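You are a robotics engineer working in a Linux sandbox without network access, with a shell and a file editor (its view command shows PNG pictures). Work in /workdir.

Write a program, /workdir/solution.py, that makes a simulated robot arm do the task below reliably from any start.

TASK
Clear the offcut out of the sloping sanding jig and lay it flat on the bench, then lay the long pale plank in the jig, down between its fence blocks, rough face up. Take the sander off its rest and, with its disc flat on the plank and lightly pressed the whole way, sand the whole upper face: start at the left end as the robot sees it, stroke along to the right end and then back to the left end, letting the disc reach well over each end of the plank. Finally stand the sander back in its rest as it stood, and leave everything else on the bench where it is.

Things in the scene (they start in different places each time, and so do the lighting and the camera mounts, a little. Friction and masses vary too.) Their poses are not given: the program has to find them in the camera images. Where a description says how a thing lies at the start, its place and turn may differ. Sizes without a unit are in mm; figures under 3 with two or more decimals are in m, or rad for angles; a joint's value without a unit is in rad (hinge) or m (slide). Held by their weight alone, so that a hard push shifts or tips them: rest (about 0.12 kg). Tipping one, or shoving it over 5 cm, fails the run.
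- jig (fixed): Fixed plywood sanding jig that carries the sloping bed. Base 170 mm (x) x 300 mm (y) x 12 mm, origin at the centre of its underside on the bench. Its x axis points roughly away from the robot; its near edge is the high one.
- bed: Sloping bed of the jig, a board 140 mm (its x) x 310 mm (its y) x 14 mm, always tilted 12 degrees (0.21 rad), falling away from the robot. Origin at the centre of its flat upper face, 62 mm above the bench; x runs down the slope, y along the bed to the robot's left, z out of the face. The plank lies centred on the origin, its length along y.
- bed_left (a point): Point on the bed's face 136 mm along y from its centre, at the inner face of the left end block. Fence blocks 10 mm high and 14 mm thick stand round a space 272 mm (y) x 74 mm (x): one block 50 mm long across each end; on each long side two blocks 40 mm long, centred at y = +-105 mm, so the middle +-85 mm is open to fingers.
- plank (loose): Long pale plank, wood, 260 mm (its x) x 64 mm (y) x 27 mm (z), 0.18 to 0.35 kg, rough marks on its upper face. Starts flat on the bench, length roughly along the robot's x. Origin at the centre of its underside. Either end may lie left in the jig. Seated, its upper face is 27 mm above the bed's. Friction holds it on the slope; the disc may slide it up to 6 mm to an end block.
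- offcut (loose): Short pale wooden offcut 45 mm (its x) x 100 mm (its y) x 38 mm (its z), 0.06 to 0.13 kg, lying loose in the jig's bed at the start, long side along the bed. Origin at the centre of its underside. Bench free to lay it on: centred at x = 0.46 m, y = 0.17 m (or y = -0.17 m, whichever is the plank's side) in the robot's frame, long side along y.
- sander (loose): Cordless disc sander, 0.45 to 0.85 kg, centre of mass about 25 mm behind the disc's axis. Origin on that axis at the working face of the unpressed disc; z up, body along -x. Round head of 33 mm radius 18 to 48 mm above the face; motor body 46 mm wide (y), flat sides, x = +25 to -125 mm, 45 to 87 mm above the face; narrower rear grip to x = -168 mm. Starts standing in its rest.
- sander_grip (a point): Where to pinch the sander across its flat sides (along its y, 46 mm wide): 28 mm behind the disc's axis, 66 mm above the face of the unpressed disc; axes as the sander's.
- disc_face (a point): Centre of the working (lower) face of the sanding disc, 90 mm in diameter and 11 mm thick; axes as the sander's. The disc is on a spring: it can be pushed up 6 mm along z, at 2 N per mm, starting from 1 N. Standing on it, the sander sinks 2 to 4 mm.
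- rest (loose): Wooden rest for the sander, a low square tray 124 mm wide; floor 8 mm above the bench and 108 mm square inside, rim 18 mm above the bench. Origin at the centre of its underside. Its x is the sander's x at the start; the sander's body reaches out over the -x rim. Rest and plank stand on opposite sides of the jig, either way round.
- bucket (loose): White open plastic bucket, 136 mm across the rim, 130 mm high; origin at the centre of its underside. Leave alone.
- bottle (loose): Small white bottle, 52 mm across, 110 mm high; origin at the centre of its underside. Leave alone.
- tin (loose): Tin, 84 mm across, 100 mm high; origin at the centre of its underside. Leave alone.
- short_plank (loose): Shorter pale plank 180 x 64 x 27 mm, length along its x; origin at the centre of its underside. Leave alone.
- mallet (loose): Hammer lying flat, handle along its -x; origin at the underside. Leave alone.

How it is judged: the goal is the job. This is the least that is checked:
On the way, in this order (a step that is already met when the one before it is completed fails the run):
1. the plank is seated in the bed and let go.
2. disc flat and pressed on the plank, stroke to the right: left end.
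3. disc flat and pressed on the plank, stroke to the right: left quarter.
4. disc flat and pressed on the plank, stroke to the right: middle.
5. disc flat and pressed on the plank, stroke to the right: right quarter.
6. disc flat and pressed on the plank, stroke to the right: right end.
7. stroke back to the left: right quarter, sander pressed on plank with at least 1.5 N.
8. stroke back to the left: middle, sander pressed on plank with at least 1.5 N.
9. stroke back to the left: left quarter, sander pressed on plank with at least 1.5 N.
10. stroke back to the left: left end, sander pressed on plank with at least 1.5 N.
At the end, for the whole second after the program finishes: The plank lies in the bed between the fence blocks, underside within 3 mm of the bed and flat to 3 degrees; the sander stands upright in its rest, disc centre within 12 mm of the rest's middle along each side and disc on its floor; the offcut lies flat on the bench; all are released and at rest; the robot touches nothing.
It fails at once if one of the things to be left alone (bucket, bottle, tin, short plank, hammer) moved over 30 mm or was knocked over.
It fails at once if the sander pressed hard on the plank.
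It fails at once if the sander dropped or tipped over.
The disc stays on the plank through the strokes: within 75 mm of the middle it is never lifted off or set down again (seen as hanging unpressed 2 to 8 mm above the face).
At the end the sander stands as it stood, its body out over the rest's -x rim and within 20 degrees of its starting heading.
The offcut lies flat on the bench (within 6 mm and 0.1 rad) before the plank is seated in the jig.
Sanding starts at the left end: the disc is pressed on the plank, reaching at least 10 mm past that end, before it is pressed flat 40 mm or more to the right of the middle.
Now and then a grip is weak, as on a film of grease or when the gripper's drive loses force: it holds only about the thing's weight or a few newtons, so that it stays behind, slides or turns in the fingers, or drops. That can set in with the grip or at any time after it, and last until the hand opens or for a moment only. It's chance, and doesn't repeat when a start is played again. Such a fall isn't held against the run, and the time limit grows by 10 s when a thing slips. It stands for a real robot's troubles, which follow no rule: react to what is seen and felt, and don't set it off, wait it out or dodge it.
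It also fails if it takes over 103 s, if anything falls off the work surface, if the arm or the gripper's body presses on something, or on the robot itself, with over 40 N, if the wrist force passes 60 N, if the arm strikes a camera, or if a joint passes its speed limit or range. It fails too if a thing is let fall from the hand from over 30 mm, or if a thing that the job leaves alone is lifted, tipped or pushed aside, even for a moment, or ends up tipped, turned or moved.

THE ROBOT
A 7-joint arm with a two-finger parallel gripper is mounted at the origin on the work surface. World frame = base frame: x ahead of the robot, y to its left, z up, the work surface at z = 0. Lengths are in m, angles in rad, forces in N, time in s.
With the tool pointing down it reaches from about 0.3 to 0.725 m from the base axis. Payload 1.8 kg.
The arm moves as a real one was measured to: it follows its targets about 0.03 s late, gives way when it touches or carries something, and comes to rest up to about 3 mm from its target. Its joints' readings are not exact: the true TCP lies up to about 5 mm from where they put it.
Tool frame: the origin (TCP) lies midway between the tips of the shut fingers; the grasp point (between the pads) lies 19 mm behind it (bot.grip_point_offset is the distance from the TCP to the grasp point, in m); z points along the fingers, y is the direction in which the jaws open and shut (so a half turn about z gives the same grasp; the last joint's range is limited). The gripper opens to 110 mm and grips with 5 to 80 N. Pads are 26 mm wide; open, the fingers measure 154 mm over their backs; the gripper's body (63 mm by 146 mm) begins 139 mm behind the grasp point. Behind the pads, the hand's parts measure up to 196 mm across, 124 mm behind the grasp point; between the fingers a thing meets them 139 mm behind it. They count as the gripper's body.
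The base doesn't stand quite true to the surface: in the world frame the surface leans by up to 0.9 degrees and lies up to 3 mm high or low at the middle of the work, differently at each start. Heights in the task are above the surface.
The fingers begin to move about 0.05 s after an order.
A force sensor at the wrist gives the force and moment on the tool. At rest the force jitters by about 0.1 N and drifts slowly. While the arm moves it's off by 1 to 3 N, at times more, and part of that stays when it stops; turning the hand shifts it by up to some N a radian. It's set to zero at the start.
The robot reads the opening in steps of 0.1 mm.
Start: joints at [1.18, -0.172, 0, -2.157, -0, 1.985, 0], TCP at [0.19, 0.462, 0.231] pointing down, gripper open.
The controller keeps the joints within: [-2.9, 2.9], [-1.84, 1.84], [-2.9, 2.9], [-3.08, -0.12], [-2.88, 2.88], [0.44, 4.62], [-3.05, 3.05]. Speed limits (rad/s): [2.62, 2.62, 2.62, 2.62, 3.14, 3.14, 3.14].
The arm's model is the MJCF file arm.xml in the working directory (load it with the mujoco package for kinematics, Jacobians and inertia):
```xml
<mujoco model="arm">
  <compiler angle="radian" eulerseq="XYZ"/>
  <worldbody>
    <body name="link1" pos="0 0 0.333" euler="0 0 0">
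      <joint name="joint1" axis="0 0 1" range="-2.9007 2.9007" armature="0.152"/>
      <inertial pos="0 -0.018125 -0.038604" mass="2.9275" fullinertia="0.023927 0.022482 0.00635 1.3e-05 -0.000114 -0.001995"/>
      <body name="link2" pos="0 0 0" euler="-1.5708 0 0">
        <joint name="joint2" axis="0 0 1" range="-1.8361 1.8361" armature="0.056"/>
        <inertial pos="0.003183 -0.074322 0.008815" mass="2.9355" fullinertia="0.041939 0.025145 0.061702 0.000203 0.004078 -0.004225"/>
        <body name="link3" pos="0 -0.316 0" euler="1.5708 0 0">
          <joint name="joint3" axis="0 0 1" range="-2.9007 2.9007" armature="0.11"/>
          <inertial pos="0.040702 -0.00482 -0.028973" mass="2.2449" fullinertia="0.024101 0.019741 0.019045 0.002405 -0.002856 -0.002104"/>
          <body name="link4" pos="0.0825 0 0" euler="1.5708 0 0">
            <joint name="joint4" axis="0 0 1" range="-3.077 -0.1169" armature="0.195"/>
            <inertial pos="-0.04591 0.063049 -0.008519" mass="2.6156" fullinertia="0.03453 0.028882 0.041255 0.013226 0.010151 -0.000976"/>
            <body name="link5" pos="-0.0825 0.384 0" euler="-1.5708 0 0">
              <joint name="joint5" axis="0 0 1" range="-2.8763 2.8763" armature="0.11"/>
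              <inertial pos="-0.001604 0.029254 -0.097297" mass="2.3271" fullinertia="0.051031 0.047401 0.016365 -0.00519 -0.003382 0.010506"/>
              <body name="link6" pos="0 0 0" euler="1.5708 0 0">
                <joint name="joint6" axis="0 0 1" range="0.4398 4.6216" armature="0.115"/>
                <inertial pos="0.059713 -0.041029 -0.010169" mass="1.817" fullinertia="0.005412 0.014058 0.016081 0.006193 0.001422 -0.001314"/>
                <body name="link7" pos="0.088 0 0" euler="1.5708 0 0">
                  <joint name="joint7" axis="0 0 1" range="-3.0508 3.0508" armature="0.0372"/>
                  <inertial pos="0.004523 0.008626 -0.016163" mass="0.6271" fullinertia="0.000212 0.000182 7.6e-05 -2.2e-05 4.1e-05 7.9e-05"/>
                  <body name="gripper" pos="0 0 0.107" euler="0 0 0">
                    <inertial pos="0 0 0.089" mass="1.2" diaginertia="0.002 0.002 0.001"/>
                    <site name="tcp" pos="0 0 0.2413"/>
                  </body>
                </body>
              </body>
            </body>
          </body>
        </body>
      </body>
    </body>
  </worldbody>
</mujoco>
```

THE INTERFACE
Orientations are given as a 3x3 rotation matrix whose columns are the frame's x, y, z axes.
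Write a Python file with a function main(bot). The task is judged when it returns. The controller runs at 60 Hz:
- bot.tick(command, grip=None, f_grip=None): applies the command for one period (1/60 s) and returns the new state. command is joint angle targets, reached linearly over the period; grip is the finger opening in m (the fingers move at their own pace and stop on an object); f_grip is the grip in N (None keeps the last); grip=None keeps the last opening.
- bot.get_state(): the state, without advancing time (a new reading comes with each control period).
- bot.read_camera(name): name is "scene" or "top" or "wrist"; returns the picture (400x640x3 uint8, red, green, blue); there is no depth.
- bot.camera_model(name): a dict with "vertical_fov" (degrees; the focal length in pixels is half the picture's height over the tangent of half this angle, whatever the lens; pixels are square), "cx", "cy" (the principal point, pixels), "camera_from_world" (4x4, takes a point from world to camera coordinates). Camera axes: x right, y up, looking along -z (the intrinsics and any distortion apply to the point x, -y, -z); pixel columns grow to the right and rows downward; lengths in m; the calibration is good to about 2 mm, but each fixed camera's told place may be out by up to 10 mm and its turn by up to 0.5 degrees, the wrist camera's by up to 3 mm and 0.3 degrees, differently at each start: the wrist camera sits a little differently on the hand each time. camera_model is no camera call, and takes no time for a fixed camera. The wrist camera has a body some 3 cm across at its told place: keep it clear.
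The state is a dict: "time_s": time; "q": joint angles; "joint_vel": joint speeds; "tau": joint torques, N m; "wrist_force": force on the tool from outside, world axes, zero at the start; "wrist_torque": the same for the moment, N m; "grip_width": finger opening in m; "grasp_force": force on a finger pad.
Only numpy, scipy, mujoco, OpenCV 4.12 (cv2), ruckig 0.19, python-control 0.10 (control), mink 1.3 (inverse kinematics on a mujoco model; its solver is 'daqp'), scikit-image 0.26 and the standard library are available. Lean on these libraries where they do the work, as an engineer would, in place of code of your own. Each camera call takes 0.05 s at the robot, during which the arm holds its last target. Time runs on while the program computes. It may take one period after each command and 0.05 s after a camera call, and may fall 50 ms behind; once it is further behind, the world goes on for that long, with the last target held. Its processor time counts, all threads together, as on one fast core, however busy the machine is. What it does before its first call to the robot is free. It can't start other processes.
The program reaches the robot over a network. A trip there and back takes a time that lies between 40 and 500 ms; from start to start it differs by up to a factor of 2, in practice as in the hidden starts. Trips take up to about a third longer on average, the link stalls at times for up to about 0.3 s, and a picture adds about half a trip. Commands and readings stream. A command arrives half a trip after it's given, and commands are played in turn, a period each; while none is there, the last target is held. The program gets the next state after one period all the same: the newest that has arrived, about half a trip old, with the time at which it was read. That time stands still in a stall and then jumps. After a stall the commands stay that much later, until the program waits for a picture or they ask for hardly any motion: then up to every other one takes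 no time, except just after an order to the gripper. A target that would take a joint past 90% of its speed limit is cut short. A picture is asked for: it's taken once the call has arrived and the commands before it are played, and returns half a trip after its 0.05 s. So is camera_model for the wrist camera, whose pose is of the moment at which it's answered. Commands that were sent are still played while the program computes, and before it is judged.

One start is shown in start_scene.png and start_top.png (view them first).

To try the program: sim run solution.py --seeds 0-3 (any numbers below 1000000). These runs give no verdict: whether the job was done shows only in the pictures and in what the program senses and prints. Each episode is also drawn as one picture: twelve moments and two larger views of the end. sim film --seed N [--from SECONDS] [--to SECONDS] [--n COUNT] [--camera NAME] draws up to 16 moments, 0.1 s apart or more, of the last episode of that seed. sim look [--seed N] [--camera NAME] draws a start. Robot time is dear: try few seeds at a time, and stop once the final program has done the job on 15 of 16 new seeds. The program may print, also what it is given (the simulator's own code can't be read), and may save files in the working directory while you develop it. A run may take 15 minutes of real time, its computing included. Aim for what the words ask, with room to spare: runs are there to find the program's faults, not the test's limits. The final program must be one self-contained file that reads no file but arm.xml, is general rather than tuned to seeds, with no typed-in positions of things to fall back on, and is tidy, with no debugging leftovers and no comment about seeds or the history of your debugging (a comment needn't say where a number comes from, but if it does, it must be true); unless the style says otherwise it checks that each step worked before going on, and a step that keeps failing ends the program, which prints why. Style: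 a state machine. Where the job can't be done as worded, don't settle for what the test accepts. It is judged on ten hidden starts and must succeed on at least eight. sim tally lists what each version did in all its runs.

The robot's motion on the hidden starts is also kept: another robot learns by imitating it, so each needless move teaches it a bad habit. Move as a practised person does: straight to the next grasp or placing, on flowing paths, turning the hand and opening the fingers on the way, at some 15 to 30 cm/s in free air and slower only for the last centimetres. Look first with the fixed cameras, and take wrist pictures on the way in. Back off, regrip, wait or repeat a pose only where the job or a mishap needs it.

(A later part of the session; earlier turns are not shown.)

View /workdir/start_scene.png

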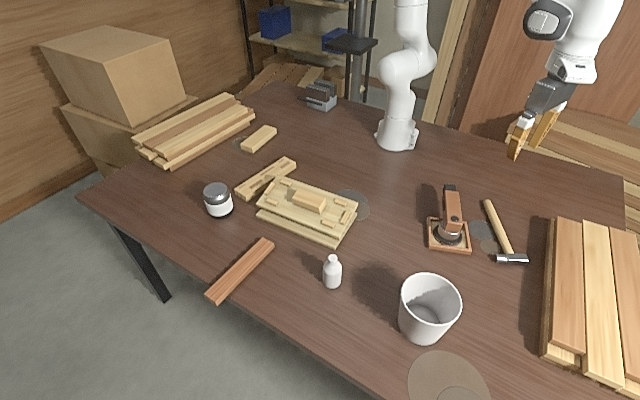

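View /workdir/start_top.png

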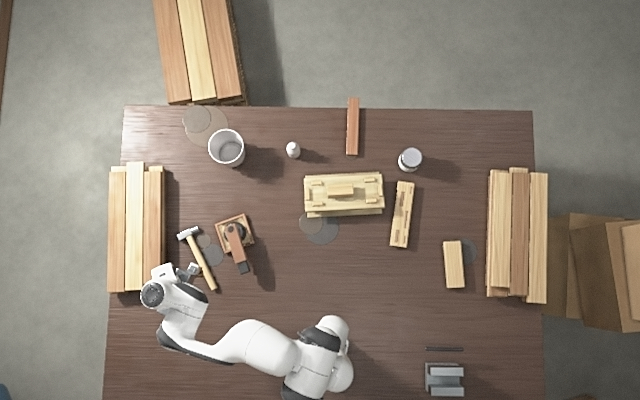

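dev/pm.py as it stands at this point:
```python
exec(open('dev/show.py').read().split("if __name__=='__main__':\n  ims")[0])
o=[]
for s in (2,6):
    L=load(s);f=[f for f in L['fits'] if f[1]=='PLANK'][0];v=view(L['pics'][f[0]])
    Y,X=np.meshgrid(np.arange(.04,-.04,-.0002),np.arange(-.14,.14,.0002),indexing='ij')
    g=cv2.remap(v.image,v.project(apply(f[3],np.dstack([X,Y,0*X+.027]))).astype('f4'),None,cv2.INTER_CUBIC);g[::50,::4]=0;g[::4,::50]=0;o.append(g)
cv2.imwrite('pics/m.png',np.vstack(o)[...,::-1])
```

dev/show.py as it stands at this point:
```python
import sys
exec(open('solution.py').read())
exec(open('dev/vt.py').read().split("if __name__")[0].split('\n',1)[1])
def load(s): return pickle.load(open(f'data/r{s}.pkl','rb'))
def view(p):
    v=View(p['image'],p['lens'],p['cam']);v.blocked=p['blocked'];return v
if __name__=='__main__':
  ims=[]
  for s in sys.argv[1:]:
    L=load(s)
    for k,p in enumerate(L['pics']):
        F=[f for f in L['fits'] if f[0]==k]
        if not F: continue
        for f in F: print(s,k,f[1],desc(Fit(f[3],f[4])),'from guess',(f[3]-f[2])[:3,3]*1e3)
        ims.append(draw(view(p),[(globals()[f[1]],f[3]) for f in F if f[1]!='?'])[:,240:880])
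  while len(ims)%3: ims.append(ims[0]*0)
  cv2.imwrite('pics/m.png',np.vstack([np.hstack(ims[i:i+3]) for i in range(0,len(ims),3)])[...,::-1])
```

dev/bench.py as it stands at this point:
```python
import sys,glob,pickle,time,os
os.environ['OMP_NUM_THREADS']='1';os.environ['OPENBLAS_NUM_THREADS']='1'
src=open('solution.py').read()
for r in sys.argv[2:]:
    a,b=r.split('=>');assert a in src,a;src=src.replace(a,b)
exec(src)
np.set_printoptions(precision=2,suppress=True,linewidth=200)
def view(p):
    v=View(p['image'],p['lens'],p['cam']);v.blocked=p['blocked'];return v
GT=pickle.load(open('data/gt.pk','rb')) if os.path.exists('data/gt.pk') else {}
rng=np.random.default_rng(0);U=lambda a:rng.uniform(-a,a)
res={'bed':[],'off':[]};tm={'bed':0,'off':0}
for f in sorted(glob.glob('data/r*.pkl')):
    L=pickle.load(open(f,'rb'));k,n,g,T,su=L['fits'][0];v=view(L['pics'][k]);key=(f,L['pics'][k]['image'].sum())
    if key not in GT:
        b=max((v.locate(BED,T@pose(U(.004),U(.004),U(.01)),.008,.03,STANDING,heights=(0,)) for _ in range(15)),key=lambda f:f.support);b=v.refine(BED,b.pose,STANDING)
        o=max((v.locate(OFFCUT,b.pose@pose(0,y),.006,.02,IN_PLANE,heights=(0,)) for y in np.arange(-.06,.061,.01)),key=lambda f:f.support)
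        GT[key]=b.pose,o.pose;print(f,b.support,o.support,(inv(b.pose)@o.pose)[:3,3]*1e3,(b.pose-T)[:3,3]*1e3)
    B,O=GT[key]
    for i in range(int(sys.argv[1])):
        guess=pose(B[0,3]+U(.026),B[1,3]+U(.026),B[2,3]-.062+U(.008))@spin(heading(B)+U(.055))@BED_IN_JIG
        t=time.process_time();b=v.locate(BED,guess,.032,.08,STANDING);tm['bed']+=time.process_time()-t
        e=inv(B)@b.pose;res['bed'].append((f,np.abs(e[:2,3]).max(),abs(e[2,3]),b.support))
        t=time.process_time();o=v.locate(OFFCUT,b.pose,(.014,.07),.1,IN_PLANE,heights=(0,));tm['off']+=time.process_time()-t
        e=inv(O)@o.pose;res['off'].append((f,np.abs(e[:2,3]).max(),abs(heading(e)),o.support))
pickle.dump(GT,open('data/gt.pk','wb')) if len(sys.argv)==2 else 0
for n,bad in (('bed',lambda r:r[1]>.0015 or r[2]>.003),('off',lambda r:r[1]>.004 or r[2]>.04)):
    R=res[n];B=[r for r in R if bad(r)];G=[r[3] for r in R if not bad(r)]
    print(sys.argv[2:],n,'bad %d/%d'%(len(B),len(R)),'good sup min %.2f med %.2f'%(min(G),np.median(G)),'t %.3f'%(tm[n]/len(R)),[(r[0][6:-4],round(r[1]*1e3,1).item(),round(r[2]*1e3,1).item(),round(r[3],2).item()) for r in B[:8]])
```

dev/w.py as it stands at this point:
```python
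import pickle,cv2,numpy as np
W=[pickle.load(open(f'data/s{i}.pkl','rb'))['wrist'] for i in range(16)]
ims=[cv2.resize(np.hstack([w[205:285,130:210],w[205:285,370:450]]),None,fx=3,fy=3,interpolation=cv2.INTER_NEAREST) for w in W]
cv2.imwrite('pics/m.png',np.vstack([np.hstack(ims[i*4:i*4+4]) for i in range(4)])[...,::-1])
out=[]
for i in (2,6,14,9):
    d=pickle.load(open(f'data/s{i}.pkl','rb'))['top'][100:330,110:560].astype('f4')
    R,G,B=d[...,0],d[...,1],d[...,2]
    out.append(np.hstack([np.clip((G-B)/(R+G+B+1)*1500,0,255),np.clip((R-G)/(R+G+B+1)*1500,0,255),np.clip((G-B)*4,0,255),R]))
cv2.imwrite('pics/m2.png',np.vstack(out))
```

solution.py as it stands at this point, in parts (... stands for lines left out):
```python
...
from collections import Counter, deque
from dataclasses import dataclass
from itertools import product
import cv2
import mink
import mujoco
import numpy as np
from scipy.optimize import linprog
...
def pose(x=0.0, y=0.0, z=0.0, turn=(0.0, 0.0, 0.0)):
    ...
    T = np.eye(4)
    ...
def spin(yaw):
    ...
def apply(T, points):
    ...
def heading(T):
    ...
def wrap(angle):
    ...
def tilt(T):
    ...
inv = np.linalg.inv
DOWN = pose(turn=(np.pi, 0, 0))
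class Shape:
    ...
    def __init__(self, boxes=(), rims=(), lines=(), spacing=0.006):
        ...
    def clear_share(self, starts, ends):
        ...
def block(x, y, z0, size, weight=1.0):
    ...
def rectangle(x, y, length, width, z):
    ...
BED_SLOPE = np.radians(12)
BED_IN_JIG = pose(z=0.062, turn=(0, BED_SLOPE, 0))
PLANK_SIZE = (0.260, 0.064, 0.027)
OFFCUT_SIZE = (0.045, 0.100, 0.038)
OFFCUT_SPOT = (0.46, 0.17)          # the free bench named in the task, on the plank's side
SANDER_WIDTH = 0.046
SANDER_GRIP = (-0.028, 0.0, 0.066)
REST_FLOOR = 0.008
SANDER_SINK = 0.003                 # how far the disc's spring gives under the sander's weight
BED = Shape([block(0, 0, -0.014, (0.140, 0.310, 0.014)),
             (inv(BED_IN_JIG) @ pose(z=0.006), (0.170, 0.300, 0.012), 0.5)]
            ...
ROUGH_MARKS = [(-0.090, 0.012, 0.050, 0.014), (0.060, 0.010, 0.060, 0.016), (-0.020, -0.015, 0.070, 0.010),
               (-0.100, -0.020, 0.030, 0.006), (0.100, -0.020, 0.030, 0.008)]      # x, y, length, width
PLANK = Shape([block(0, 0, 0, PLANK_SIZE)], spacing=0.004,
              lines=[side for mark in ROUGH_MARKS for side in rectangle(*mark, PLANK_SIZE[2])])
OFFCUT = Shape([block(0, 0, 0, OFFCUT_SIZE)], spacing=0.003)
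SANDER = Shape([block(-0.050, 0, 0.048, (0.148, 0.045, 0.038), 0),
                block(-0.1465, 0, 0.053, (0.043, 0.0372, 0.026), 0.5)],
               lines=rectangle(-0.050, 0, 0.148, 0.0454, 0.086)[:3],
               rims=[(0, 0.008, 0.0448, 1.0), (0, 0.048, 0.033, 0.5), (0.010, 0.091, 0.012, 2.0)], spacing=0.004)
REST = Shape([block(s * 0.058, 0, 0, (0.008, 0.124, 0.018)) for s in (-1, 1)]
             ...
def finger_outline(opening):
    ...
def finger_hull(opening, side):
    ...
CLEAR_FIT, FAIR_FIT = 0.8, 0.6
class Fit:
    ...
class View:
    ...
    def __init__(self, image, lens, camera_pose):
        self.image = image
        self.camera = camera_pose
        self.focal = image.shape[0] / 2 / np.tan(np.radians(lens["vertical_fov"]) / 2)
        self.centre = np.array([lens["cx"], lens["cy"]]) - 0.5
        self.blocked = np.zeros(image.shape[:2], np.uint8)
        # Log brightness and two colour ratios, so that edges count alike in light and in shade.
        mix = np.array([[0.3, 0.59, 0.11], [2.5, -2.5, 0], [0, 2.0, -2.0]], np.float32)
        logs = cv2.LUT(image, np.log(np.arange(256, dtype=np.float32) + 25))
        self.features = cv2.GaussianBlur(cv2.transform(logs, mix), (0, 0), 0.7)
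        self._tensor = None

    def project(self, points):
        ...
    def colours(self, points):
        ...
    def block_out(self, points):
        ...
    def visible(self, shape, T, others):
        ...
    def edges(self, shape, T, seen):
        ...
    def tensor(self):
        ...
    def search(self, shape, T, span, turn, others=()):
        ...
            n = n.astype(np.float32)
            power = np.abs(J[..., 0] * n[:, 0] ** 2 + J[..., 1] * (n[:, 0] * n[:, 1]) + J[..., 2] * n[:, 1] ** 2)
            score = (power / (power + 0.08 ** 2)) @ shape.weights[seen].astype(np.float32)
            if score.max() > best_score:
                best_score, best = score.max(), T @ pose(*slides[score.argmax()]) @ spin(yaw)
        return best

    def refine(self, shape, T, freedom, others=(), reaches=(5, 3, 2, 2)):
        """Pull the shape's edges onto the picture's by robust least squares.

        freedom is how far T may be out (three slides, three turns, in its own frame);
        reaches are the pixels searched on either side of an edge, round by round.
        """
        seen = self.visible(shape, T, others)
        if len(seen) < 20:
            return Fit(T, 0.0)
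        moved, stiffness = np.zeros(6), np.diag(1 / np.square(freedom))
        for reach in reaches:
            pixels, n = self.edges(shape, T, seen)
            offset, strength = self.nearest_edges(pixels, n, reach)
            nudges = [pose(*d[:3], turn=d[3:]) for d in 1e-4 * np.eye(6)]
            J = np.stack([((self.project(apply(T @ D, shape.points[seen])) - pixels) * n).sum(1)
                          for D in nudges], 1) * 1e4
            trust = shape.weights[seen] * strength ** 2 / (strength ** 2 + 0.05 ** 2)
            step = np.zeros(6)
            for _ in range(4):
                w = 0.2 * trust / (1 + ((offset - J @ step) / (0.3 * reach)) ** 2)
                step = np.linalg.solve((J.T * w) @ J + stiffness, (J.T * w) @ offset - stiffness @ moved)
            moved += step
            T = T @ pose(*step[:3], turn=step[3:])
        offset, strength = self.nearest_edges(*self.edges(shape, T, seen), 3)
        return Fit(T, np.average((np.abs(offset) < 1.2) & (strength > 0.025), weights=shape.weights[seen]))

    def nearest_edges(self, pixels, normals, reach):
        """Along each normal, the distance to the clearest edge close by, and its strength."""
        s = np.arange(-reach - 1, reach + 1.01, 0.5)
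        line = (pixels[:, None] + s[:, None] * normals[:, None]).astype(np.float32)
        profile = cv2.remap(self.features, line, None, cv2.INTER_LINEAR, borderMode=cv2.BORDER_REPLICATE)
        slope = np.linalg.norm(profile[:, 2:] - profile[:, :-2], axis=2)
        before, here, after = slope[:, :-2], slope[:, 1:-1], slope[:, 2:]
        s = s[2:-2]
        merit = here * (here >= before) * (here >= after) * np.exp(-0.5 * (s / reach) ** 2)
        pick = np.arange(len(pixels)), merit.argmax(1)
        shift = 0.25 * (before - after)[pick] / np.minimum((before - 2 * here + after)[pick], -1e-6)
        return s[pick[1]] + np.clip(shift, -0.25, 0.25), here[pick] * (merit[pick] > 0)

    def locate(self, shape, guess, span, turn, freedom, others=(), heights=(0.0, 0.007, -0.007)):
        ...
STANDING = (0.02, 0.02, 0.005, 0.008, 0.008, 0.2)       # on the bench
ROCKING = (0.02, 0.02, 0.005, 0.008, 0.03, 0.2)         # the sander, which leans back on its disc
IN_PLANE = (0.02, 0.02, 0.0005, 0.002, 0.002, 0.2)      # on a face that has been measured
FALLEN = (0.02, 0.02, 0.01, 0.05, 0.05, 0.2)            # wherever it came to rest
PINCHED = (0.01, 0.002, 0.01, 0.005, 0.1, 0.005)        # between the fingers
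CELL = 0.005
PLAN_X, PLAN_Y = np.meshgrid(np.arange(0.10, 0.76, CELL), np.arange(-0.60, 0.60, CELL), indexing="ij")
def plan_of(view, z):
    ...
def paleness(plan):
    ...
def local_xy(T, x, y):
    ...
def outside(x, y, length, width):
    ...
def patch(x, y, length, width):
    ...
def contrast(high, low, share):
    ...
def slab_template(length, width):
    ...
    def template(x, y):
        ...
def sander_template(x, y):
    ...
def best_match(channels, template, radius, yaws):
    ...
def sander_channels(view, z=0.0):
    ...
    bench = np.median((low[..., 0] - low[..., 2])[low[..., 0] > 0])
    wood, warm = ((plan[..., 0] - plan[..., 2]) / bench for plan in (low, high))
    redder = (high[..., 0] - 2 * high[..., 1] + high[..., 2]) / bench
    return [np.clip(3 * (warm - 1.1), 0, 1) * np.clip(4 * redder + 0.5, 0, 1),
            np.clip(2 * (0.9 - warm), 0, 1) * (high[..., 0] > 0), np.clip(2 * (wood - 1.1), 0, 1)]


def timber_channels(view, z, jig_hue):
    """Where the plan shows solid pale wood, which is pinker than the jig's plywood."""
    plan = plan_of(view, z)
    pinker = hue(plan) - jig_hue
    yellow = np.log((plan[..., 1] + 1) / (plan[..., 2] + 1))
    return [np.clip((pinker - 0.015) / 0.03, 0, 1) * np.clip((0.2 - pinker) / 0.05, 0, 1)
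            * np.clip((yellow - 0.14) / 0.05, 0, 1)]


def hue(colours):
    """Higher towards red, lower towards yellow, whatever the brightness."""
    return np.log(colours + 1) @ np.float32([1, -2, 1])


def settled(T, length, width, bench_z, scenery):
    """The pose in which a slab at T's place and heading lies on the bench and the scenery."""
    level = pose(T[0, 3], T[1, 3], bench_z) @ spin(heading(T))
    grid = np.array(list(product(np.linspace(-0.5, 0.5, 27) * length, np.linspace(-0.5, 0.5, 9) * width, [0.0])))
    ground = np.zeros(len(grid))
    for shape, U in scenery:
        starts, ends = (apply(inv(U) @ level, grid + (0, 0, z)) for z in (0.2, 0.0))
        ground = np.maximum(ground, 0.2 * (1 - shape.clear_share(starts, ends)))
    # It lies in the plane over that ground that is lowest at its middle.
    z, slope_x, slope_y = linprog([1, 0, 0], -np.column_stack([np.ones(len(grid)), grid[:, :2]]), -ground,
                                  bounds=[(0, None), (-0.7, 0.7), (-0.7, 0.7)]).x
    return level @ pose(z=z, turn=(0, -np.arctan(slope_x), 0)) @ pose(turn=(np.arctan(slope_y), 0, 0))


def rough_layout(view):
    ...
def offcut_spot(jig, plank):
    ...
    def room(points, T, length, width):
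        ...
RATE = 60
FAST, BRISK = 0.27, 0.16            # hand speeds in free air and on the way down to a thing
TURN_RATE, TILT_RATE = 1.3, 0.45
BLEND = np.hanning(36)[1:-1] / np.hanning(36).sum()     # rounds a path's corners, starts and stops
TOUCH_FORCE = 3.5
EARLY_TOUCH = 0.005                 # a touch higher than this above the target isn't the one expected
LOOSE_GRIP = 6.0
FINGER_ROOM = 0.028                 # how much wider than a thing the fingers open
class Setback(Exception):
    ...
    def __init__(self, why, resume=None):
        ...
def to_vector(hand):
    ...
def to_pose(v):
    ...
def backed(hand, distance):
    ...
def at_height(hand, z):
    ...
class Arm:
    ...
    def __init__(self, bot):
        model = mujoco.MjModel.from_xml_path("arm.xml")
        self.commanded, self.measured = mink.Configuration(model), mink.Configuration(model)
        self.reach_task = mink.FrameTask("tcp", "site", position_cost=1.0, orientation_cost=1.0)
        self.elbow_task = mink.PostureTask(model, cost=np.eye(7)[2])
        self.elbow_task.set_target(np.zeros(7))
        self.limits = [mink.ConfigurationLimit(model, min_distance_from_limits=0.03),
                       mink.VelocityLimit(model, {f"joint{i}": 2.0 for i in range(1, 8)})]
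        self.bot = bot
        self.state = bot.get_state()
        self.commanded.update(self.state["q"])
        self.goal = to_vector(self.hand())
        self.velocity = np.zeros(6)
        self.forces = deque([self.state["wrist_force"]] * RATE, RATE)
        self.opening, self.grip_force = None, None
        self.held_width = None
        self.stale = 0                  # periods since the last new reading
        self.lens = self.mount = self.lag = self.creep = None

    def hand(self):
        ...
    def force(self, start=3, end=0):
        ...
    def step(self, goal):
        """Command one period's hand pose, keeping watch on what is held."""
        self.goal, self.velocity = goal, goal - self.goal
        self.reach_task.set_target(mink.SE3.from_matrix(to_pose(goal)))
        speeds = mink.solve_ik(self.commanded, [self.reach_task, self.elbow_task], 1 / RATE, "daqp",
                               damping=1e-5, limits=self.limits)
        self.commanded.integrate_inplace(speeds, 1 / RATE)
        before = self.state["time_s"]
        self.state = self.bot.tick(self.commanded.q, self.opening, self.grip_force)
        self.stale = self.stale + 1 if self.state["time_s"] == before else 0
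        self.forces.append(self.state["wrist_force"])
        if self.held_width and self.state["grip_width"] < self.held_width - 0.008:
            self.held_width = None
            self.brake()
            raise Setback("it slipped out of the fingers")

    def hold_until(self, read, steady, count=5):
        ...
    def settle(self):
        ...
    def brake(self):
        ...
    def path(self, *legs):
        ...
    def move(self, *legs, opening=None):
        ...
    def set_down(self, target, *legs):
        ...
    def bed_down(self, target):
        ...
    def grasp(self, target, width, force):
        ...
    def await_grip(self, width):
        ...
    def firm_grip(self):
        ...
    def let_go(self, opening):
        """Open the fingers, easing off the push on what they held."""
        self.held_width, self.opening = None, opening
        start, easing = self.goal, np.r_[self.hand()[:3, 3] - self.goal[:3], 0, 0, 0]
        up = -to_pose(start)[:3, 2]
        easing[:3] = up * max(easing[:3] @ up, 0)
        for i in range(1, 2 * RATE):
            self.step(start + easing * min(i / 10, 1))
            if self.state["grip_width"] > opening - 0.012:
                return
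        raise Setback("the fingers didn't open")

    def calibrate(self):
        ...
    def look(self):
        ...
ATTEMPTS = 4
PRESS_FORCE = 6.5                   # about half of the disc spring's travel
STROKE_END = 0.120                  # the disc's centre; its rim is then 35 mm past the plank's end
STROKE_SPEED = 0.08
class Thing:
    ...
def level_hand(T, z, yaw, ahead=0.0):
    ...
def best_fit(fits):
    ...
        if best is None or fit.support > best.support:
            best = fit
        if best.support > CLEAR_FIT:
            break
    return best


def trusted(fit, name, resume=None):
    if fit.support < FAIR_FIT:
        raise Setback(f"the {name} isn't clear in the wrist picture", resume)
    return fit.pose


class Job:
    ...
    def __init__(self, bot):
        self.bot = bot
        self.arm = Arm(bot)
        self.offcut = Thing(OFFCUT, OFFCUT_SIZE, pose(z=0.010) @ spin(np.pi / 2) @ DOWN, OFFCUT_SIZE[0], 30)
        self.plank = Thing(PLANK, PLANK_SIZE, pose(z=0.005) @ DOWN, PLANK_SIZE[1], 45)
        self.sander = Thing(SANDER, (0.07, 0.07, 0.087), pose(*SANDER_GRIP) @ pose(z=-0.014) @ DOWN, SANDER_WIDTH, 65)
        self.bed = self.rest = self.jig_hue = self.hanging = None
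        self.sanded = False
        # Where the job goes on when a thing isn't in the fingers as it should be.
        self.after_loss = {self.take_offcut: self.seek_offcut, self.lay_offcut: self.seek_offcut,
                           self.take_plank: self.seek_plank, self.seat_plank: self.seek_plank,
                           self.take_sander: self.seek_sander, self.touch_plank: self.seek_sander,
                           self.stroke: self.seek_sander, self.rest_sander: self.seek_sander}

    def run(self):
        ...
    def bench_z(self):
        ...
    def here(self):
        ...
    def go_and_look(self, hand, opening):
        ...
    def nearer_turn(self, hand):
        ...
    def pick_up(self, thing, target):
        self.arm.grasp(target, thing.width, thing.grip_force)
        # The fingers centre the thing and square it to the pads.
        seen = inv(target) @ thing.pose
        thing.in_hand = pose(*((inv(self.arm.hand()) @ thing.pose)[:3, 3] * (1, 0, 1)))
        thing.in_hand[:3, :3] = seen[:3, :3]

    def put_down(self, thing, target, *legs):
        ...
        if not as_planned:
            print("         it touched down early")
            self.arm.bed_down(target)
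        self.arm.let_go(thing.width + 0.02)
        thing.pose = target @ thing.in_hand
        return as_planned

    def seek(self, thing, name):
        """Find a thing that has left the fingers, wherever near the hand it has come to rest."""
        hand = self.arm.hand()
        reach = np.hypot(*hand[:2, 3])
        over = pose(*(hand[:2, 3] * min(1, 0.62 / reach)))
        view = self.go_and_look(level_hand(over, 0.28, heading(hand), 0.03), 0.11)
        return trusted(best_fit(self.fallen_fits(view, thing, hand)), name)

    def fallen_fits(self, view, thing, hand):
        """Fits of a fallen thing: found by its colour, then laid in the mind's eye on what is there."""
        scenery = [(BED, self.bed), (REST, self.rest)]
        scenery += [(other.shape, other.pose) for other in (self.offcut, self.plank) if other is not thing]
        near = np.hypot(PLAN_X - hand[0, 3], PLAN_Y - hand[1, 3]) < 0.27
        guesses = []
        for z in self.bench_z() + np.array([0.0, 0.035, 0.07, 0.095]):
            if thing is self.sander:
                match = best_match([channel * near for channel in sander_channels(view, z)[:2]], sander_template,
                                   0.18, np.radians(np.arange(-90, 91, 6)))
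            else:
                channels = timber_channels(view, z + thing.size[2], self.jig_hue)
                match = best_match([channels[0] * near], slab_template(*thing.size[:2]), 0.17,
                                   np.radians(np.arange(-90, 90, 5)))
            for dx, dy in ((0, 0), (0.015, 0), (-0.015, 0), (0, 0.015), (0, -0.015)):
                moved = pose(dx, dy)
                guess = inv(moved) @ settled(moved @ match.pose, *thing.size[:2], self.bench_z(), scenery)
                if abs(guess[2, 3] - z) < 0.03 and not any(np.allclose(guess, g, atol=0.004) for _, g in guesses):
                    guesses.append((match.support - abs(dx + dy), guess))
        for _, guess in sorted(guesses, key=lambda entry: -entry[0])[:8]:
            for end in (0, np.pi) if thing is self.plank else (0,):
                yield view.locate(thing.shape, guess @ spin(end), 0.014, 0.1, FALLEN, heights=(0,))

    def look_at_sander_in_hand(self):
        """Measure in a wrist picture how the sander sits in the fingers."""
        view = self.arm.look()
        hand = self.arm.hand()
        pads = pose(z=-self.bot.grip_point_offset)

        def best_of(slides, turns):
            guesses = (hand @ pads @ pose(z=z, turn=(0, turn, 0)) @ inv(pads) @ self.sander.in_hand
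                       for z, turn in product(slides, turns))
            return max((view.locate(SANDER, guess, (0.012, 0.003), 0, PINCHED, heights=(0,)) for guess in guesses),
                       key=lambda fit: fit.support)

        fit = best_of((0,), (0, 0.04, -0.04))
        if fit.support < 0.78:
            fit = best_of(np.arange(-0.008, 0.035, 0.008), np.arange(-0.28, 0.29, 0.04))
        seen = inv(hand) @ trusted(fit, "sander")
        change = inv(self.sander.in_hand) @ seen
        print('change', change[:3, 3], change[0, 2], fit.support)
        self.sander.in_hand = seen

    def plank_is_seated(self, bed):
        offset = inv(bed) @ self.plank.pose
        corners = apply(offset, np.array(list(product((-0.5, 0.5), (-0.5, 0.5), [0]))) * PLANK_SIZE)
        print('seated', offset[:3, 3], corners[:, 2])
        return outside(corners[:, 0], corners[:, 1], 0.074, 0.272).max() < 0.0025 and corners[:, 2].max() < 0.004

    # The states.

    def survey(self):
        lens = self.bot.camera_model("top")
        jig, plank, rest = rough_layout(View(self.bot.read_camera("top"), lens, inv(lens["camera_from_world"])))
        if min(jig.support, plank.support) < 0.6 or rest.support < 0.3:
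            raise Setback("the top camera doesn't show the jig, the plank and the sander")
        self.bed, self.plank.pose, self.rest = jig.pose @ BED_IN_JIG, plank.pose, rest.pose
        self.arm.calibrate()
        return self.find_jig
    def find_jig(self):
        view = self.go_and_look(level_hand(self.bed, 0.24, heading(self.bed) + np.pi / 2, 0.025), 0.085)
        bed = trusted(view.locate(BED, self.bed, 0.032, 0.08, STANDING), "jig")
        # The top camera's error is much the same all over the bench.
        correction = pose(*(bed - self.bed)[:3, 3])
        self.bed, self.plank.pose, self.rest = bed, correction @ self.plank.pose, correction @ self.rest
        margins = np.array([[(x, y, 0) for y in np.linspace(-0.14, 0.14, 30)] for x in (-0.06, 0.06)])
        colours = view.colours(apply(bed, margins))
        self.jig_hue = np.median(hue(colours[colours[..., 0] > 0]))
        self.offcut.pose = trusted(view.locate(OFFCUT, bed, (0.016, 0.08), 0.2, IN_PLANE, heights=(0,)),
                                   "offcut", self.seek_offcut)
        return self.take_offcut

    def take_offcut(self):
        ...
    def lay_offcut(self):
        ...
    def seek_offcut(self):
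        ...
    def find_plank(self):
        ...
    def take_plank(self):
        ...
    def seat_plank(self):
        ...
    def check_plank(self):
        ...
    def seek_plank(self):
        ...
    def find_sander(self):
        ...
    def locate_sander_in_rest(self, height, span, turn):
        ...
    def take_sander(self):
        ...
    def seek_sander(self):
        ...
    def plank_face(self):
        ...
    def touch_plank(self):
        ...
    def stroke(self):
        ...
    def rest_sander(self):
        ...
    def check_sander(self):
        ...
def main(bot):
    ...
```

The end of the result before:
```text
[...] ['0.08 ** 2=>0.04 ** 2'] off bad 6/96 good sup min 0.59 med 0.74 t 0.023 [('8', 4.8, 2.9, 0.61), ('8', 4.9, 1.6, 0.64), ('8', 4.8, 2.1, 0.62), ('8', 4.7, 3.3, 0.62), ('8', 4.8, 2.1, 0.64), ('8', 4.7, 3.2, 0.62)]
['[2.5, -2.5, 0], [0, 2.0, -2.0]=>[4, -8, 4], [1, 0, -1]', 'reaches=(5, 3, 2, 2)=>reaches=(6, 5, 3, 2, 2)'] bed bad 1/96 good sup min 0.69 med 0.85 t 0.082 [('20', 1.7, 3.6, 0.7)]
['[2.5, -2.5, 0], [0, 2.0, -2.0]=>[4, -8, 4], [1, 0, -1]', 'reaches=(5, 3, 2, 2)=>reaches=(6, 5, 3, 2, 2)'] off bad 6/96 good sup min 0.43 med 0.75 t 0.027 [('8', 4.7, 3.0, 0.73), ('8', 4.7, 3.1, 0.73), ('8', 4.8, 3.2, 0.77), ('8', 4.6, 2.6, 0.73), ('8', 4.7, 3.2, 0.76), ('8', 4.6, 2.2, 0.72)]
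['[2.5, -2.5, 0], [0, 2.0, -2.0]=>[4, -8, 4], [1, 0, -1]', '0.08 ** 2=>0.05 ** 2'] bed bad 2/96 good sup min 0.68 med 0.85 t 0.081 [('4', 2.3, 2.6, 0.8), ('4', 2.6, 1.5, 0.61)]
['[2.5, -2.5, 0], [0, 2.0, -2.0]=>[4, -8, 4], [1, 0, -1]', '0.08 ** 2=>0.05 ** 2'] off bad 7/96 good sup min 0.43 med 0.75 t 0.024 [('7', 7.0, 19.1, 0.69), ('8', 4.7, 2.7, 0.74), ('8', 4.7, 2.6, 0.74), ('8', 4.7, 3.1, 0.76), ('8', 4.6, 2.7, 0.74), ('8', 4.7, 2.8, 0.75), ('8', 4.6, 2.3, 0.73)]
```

```bash
cd /workdir; sed -i 's/\[2.5, -2.5, 0\], \[0, 2.0, -2.0\]/[6, -12, 6], [1.5, 0, -1.5]/; s/# Log brightness and two colour ratios, so that edges count alike in light and in shade./# Log brightness, hue and saturation: edges count alike in light and shade, and hue shows no grain./' dev/p1_vision.py; cat dev/p[1-4]_*.py > solution.py; rm data/gt.pk; python dev/bench.py 8
cat > dev/g.py <<'E'
exec(open('dev/show.py').read().split("if __name__=='__main__':\n  ims")[0])
GT=pickle.load(open('data/gt.pk','rb'));ims=[]
for s in sys.argv[1:]:
    L=load(s);p=L['pics'][L['fits'][0][0]];B,O=GT[(f'data/r{s}.pkl',p['image'].sum())];print(desc(Fit(B,0)))
    ims.append(draw(view(p),[(BED,B),(OFFCUT,O)],3)[0:1100,560:1230])
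cv2.imwrite('pics/m.png',np.hstack(ims)[...,::-1])
E
python dev/g.py 20 10 5
```

View /workdir/pics/m.png

```text
data/r0.pkl 0.8290854572713643 0.8388888888888889 [-0.14 37.08 -0.06] [ 0.01 -0.06  0.2 ]
data/r1.pkl 0.9252948885976409 0.8 [ 0.35 -7.54 -0.06] [ 0.13 -0.02  0.47]
data/r10.pkl 0.715046604527297 0.7833333333333333 [ -0.15 -33.44  -0.09] [0.13 0.04 0.09]
data/r11.pkl 0.9065420560747663 0.8833333333333333 [-0.28 38.75 -0.06] [-0.12  0.13  0.16]
data/r12.pkl 0.937125748502994 0.7111111111111111 [  0.94 -23.85  -0.09] [-0.04 -0.03  0.18]
data/r13.pkl 0.9514978601997147 0.7166666666666667 [ 0.47 38.93 -0.07] [ 0.07 -0.08  0.38]
data/r2.pkl 0.9225037257824144 0.8111111111111111 [ 0.55 19.54 -0.08] [-0.02 -0.03  0.29]
data/r20.pkl 0.7539936102236422 0.5555555555555556 [  0.72 -46.83  -0.02] [ 0.42 -0.67 -1.83]
data/r21.pkl 0.9525222551928784 0.6666666666666666 [-0.49 44.12 -0.03] [0.03 0.07 0.01]
data/r3.pkl 0.7557251908396947 0.9555555555555556 [ 0.01 -6.11 -0.13] [ 0.11  0.06 -0.32]
data/r4.pkl 0.8744993324432577 0.9222222222222223 [ -0.01 -11.62  -0.13] [0.11 0.12 0.03]
data/r5.pkl 0.8558421851289834 0.7388888888888889 [  0.4  -11.3   -0.09] [ 0.05 -0.17  0.35]
data/r6.pkl 0.8219354838709677 0.7055555555555556 [ 0.46 11.69 -0.11] [ 0.11 -0.14  0.47]
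data/r7.pkl 0.8793363499245852 0.7777777777777778 [ 0.11 33.16 -0.07] [-0.17 -0.16  0.63]
data/r8.pkl 0.725130890052356 0.7888888888888889 [ -0.55 -10.08  -0.09] [0.02 0.03 0.4 ]
data/r9.pkl 0.9234167893961709 0.8222222222222222 [ 0.77 37.38 -0.11] [-0.    0.01 -0.01]
[] bed bad 0/128 good sup min 0.71 med 0.85 t 0.081 []
[] off bad 8/128 good sup min 0.60 med 0.78 t 0.025 [('20', 9.4, 20.9, 0.48), ('20', 10.1, 28.0, 0.51), ('20', 10.3, 27.4, 0.5), ('20', 10.4, 27.4, 0.49), ('20', 10.6, 26.7, 0.48), ('20', 10.4, 25.0, 0.48), ('20', 10.1, 24.1, 0.48), ('20', 10.9, 28.4, 0.44)]
[575.22   4.27  67.95] [ 0.32 11.32  0.85] sup 0.00
[610.18 -15.03  64.33] [ 0.41 12.61 -5.08] sup 0.00
[621.41  -8.51  64.58] [ 0.78 11.84 -3.02] sup 0.00
```

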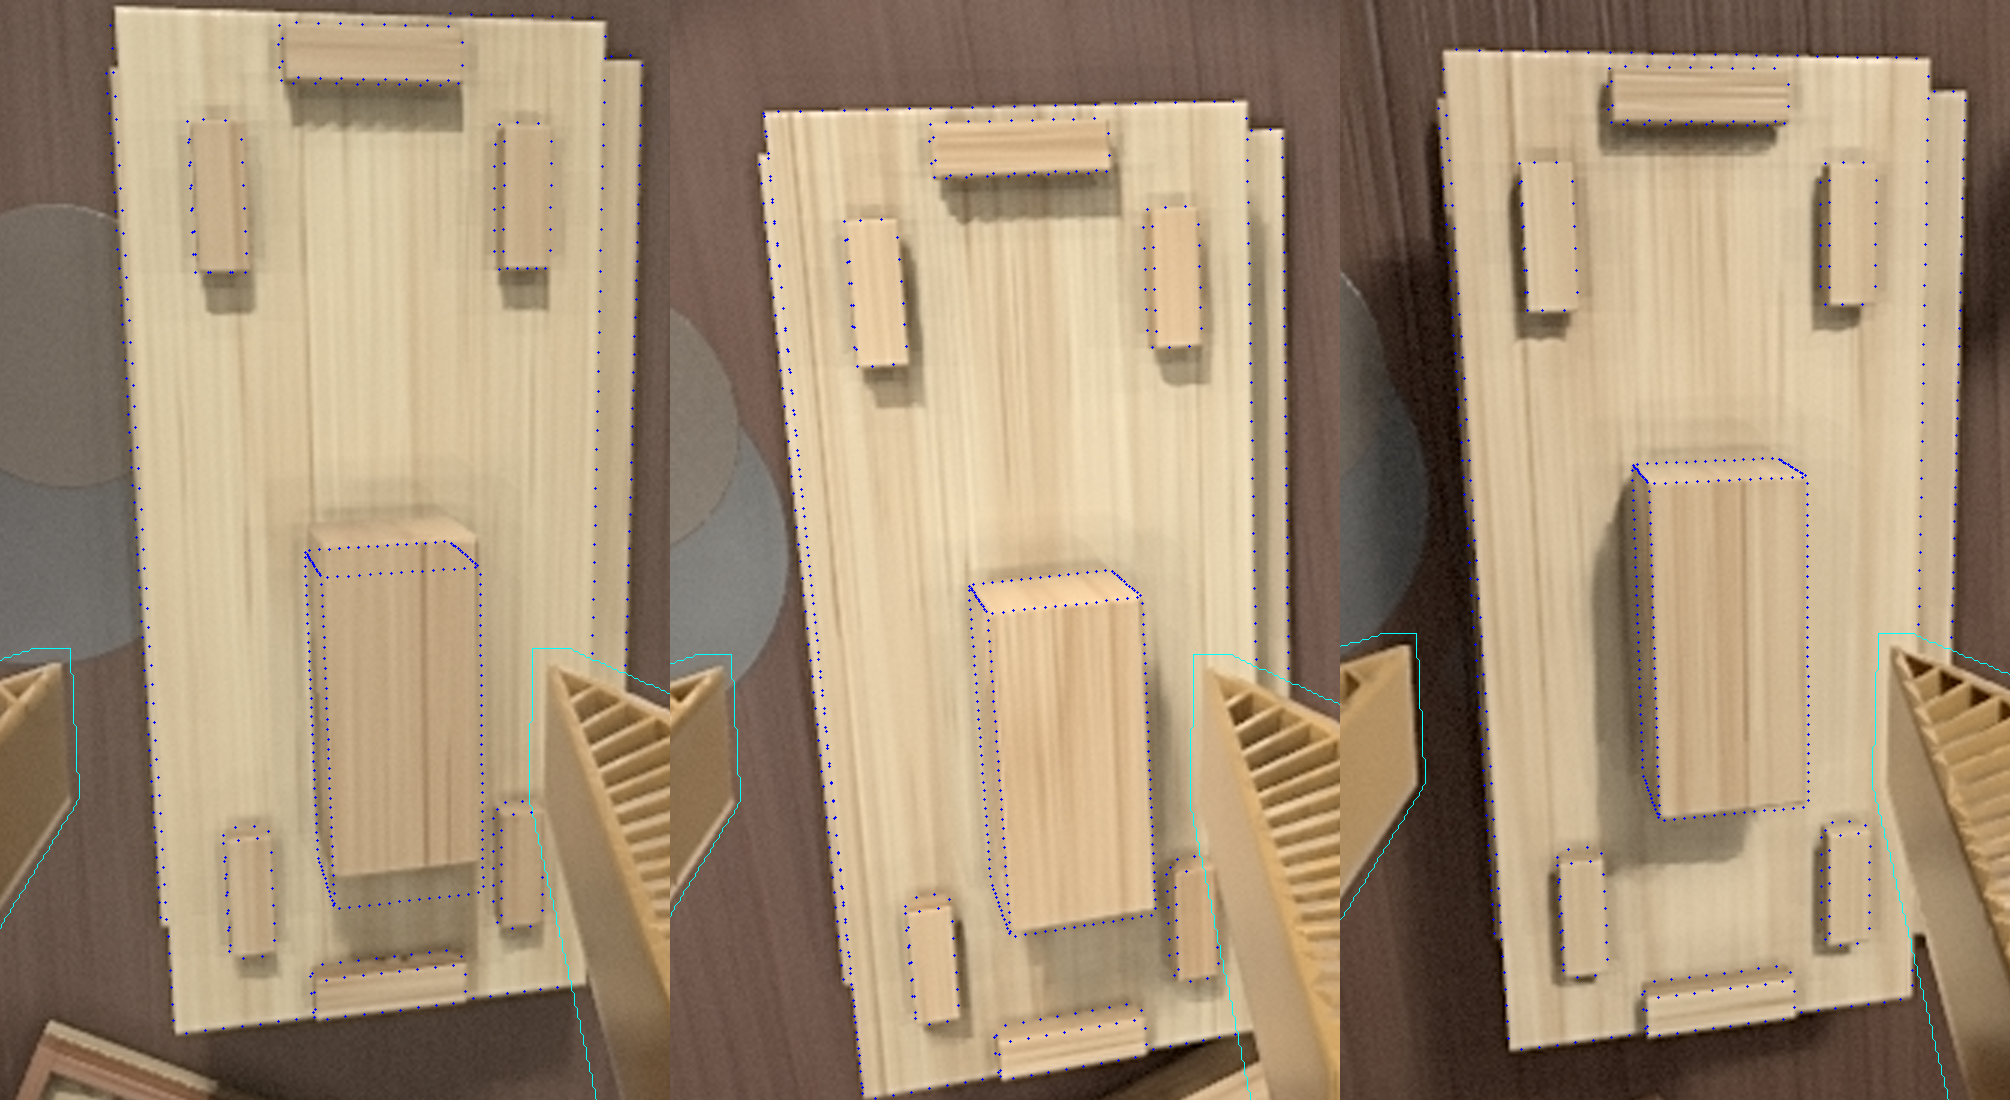

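```bash
cd /workdir; python - <<'E'
s=open('dev/p1_vision.py').read()
s=s.replace('''        profile = cv2.remap(self.features, line, None, cv2.INTER_LINEAR, borderMode=cv2.BORDER_REPLICATE)
''','''        along = (normals[:, None, ::-1] * (1, -1)).astype(np.float32)
        profile = np.mean([cv2.remap(self.features, line + k * along, None, cv2.INTER_LINEAR,
                                     borderMode=cv2.BORDER_REPLICATE) for k in (-3, -1, 1, 3)], axis=0)
''').replace("(strength > 0.025)","(strength > 0.02)")
s=s.replace('''        return Fit(T, np.average((np.abs(offset) < 1.2) & (strength > 0.02), weights=shape.weights[seen]))''','''        support = np.average((np.abs(offset) < 1.2) & (strength > 0.02), weights=shape.weights[seen])
        return Fit(T, support * min(1, len(seen) / (least_seen * len(shape.points))))''')
s=s.replace("others=(), reaches=(5, 3, 2, 2)):","others=(), reaches=(5, 3, 2, 2), least_seen=0.2):")
s=s.replace("reaches are the pixels searched on either side of an edge, round by round.","reaches are the pixels searched on either side of an edge, round by round. The\n        support is marked down if less than the share least_seen of the shape is in sight.")
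open('dev/p1_vision.py','w').write(s)

s=open('dev/p2_plan.py').read()
a=s.index('def timber_channels');b=s.index('def settled')
s=s[:a]+'''def looks_pale(colours):
    """Which of a wrist picture's colours are those of pale wood."""
    red, green, blue = np.moveaxis(np.log(colours + 1), -1, 0)
    return (green - blue > 0.13) & (red - 2 * green + blue < 0.03)


'''+s[b:]
a=s.index('def settled');
s=s[:a]+'''def ground_under(points, scenery):
    """How high the scenery stands above each of some points on the bench."""
    ground = np.zeros(len(points))
    for shape, T in scenery:
        starts, ends = (apply(inv(T), points + (0, 0, z)) for z in (0.2, 0.0))
        ground = np.maximum(ground, 0.2 * (1 - shape.clear_share(starts, ends)))
    return ground


def face_grid(length, width, z=0.0):
    return np.array(list(product(np.linspace(-0.5, 0.5, 27) * length, np.linspace(-0.5, 0.5, 9) * width, [z])))


def settled(T, length, width, bench_z, scenery):
    """The pose in which a slab at T's place and heading lies on the bench and the scenery."""
    level = pose(T[0, 3], T[1, 3], bench_z) @ spin(heading(T))
    grid = face_grid(length, width)
    ground = ground_under(apply(level, grid), scenery)
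'''+s[s.index('    # It lies in the plane'):]
open('dev/p2_plan.py','w').write(s)

s=open('dev/p3_arm.py').read()
s=s.replace('''            self.held_width = None
            self.brake()''','''            self.held_width, self.parted_at = None, self.hand()
            self.brake()''')
s=s.replace("        self.held_width, self.opening = None, opening\n","        self.held_width, self.parted_at, self.opening = None, self.hand(), opening\n")
s=s.replace("        self.stale = 0 ","        self.parted_at = None           # the hand's pose when the fingers last parted from a thing\n        self.stale = 0 ")
open('dev/p3_arm.py','w').write(s)

s=open('dev/p4_job.py').read()
a=s.index('    def seek(');b=s.index('    def look_at_sander_in_hand')
s=s[:a]+'''    def seek(self, thing, name):
        """Find a thing that has left the fingers, wherever near the hand it has come to rest."""
        around = thing.pose if thing.in_hand is None else self.arm.parted_at @ thing.in_hand
        for height in (0.27, 0.22):
            hand = self.nearer_turn(around @ thing.grasp)
            reach = np.hypot(*hand[:2, 3])
            over = pose(*(hand[:2, 3] * np.clip(reach, 0.35, 0.63) / reach))
            view = self.go_and_look(level_hand(over, height, heading(hand), 0.015), 0.11)
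            fit = self.fallen_fit(view, thing, around)
            if fit.support > CLEAR_FIT:
                break
            around = fit.pose
        return trusted(fit, name)

    def fallen_fit(self, view, thing, around):
        """The best fit among the ways in which a thing dropped at a pose could lie on what is there."""
        scenery = [(BED, self.bed), (REST, self.rest)]
        scenery += [(other.shape, other.pose) for other in (self.offcut, self.plank) if other is not thing]

        def fit_near(guess, span, turn):
            fit = view.locate(thing.shape, guess, span, turn, FALLEN, heights=(0,))
            if thing is not self.sander:
                face = face_grid(0.9 * thing.size[0], 0.8 * thing.size[1], thing.size[2])
                fit.support *= min(1, looks_pale(view.colours(apply(fit.pose, face[None]))).mean() / 0.8)
            return fit

        def laid(T):
            return settled(T, *thing.size[:2], self.bench_z(), scenery)

        def candidates():
            yield fit_near(thing.pose, 0.02, 0.15)
            spots = self.colour_matches(view, thing, around, scenery)
            spots += [pose(*shift) @ around for shift in product((0, -0.05, 0.05), repeat=2)]
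            for spot in spots:
                fit = fit_near(laid(spot), 0.028, 0.3)
                yield max(fit, fit_near(laid(fit.pose), 0.012, 0.05), key=lambda f: f.support)

        best = best_fit(candidates())
        for _ in range(3):      # what it lies on may have moved too, so try it tipped and raised a little
            if best.support < CLEAR_FIT:
                nudges = [pose(*d[:3], turn=d[3:]) for d in np.diag([0, 0, 0.012, 0.15, 0.12, 0])[2:5]]
                tries = [fit_near(best.pose @ D, 0.012, 0.05) for D in nudges + [inv(D) for D in nudges]]
                best = max(best, *tries, key=lambda f: f.support)
        return best

    def colour_matches(self, view, thing, around, scenery):
        """Level poses at which a thing's colours show, for when it has bounced or turned a long way."""
        near = np.hypot(PLAN_X - around[0, 3], PLAN_Y - around[1, 3]) < 0.22
        yaws = heading(around) + np.radians(np.arange(-90, 90, 7.5))
        if thing is self.sander:
            return [best_match([channel * near for channel in sander_channels(view, self.bench_z() + z)[:2]],
                               sander_template, 0.18, yaws).pose for z in (0.0, 0.09)]
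        z = self.bench_z() + thing.size[2]
        pale = looks_pale(plan_of(view, z)) & near
        cells = np.column_stack([PLAN_X[pale], PLAN_Y[pale], np.full(pale.sum(), z)])
        eye = view.camera[:3, 3]
        beyond = eye + 1.1 * (cells - eye)
        pale[pale] = np.min([shape.clear_share(apply(inv(T), eye), apply(inv(T), beyond)) for shape, T in scenery],
                            axis=0) == 1
        return [best_match([pale.astype(np.float32)], slab_template(*thing.size[:2]), 0.17, yaws).pose]

'''+s[b:]
a=s.index('        margins = np.array');b=s.index('        return self.take_offcut\n')
s=s[:a]+'''        # Pale wood on pale wood: the offcut's edges may be faint.
        self.offcut.pose = bed
        offcut = view.locate(OFFCUT, bed, (0.014, 0.07), 0.1, IN_PLANE, heights=(0,))
        self.offcut.pose = trusted(offcut, "offcut", self.seek_offcut, least=0.45)
'''+s[b:]
s=s.replace("def trusted(fit, name, resume=None):\n    if fit.support < FAIR_FIT:","def trusted(fit, name, resume=None, least=FAIR_FIT):\n    if fit.support < least:")
s=s.replace("self.jig_hue = ","").replace("heading(self.bed) + np.pi / 2, 0.025), 0.085)","heading(self.bed) + np.pi / 2, 0.038), None)")
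s=s.replace("        self.arm.grasp(target, thing.width","        thing.in_hand = None\n        self.arm.grasp(target, thing.width")
open('dev/p4_job.py','w').write(s)
E
cat dev/p[1-4]_*.py > solution.py; rm data/gt.pk; python dev/bench.py 8
python - <<'E'
exec(open('dev/show.py').read().split("if __name__=='__main__':\n  ims")[0])
import glob
for f in sorted(glob.glob('data/r*.pkl')):
    L=pickle.load(open(f,'rb'));o=[]
    for k,n,g,T,su in L['fits'][:5]:
        sz={'PLANK':PLANK_SIZE,'OFFCUT':OFFCUT_SIZE}.get(n)
        if sz:
            c=view(L['pics'][k]).colours(apply(T,face_grid(.9*sz[0],.8*sz[1],sz[2])[None]));l=np.log(c[0]+1);o.append('%s %.2f gb %.2f hue %.2f'%(n,looks_pale(c).mean(),np.median(l[:,1]-l[:,2]),np.median(l@[1,-2,1])))
    v=view(L['pics'][3]);l=np.log(v.image[20:150,20:150].reshape(-1,3)+1.)
    print(f,o[:2],'bench gb %.2f hue %.2f'%(np.median(l[:,1]-l[:,2]),np.median(l@[1,-2,1])))
E
```

```text
data/r0.pkl 0.823088455772114 0.85 [-0.12 37.21 -0.06] [-0.02 -0.07  0.23]
data/r1.pkl 0.9318479685452162 0.8333333333333334 [ 0.23 -7.52 -0.07] [ 0.14 -0.03  0.47]
data/r10.pkl 0.7283621837549934 0.7888888888888889 [ -0.13 -33.42  -0.09] [0.11 0.06 0.1 ]
data/r11.pkl 0.9198931909212283 0.9222222222222223 [-0.38 38.78 -0.07] [-0.05  0.12  0.08]
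data/r12.pkl 0.9281437125748503 0.6666666666666666 [  1.03 -23.91  -0.09] [-0.09  0.01  0.1 ]
data/r13.pkl 0.9372325249643366 0.6888888888888889 [ 0.54 39.02 -0.08] [ 0.07 -0.07  0.4 ]
data/r2.pkl 0.9344262295081968 0.8388888888888889 [ 0.57 19.48 -0.08] [-0.02  0.02  0.22]
data/r20.pkl 0.7763975155279503 0.7277777777777777 [  0.66 -39.13  -0.05] [ 0.55 -0.69 -2.93]
data/r21.pkl 0.9554896142433235 0.6722222222222223 [-0.69 43.94 -0.01] [0.06 0.11 0.03]
data/r3.pkl 0.7343511450381679 0.9555555555555556 [ 0.02 -6.17 -0.12] [ 0.1   0.07 -0.29]
data/r4.pkl 0.8985313751668892 0.9444444444444444 [ -0.06 -11.67  -0.13] [ 0.16  0.13 -0.03]
data/r5.pkl 0.8406676783004552 0.7666666666666667 [  0.4  -11.27  -0.08] [ 0.05 -0.17  0.39]
data/r6.pkl 0.8193548387096774 0.7333333333333333 [ 0.49 12.18 -0.12] [ 0.11 -0.14  0.45]
data/r7.pkl 0.8702865761689291 0.7777777777777778 [ 0.11 33.11 -0.07] [-0.17 -0.15  0.63]
data/r8.pkl 0.7303664921465969 0.8111111111111111 [ -0.54 -10.14  -0.09] [0.02 0.05 0.39]
data/r9.pkl 0.9234167893961709 0.8777777777777778 [ 0.74 37.39 -0.11] [0.01 0.   0.07]
[] bed bad 4/128 good sup min 0.70 med 0.85 t 0.089 [('20', 1.2, 3.6, 0.72), ('20', 1.2, 3.0, 0.73), ('20', 1.1, 3.2, 0.71), ('4', 4.2, 5.4, 0.62)]
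[] off bad 0/128 good sup min 0.49 med 0.79 t 0.027 []
data/r0.pkl ['OFFCUT 1.00 gb 0.19 hue -0.03', 'PLANK 1.00 gb 0.19 hue -0.03'] bench gb 0.21 hue -0.08
data/r1.pkl ['OFFCUT 1.00 gb 0.23 hue -0.07', 'PLANK 1.00 gb 0.21 hue -0.07'] bench gb 0.12 hue 0.08
data/r10.pkl ['OFFCUT 1.00 gb 0.25 hue -0.09', 'PLANK 1.00 gb 0.23 hue -0.08'] bench gb 0.20 hue -0.09
data/r11.pkl ['OFFCUT 1.00 gb 0.23 hue -0.05', 'PLANK 1.00 gb 0.21 hue -0.05'] bench gb 0.09 hue 0.06
data/r12.pkl ['OFFCUT 1.00 gb 0.21 hue -0.07', 'PLANK 1.00 gb 0.21 hue -0.06'] bench gb 0.22 hue -0.05
data/r13.pkl ['OFFCUT 1.00 gb 0.24 hue -0.08', 'PLANK 1.00 gb 0.22 hue -0.07'] bench gb 0.09 hue 0.08
data/r2.pkl ['OFFCUT 1.00 gb 0.25 hue -0.08', 'PLANK 1.00 gb 0.21 hue -0.07'] bench gb 0.07 hue 0.06
data/r20.pkl ['OFFCUT 1.00 gb 0.24 hue -0.10', 'OFFCUT 0.72 gb 0.22 hue -0.03'] bench gb 0.13 hue 0.08
data/r21.pkl ['OFFCUT 1.00 gb 0.22 hue -0.06', 'OFFCUT 1.00 gb 0.21 hue -0.05'] bench gb 0.17 hue 0.10
data/r3.pkl ['OFFCUT 1.00 gb 0.23 hue -0.08', 'PLANK 1.00 gb 0.21 hue -0.07'] bench gb 0.20 hue -0.09
data/r4.pkl ['OFFCUT 1.00 gb 0.22 hue -0.06', 'PLANK 1.00 gb 0.20 hue -0.05'] bench gb 0.07 hue 0.08
data/r5.pkl ['OFFCUT 1.00 gb 0.23 hue -0.09', 'PLANK 1.00 gb 0.22 hue -0.08'] bench gb 0.15 hue 0.07
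data/r6.pkl ['OFFCUT 1.00 gb 0.21 hue -0.05', 'PLANK 1.00 gb 0.19 hue -0.04'] bench gb 0.13 hue 0.07
data/r7.pkl ['OFFCUT 1.00 gb 0.23 hue -0.09', 'PLANK 1.00 gb 0.20 hue -0.08'] bench gb 0.14 hue 0.09
data/r8.pkl ['OFFCUT 1.00 gb 0.21 hue -0.05', 'PLANK 1.00 gb 0.19 hue -0.04'] bench gb 0.23 hue -0.09
data/r9.pkl ['OFFCUT 1.00 gb 0.22 hue -0.05', 'PLANK 1.00 gb 0.21 hue -0.04'] bench gb 0.20 hue -0.12
```

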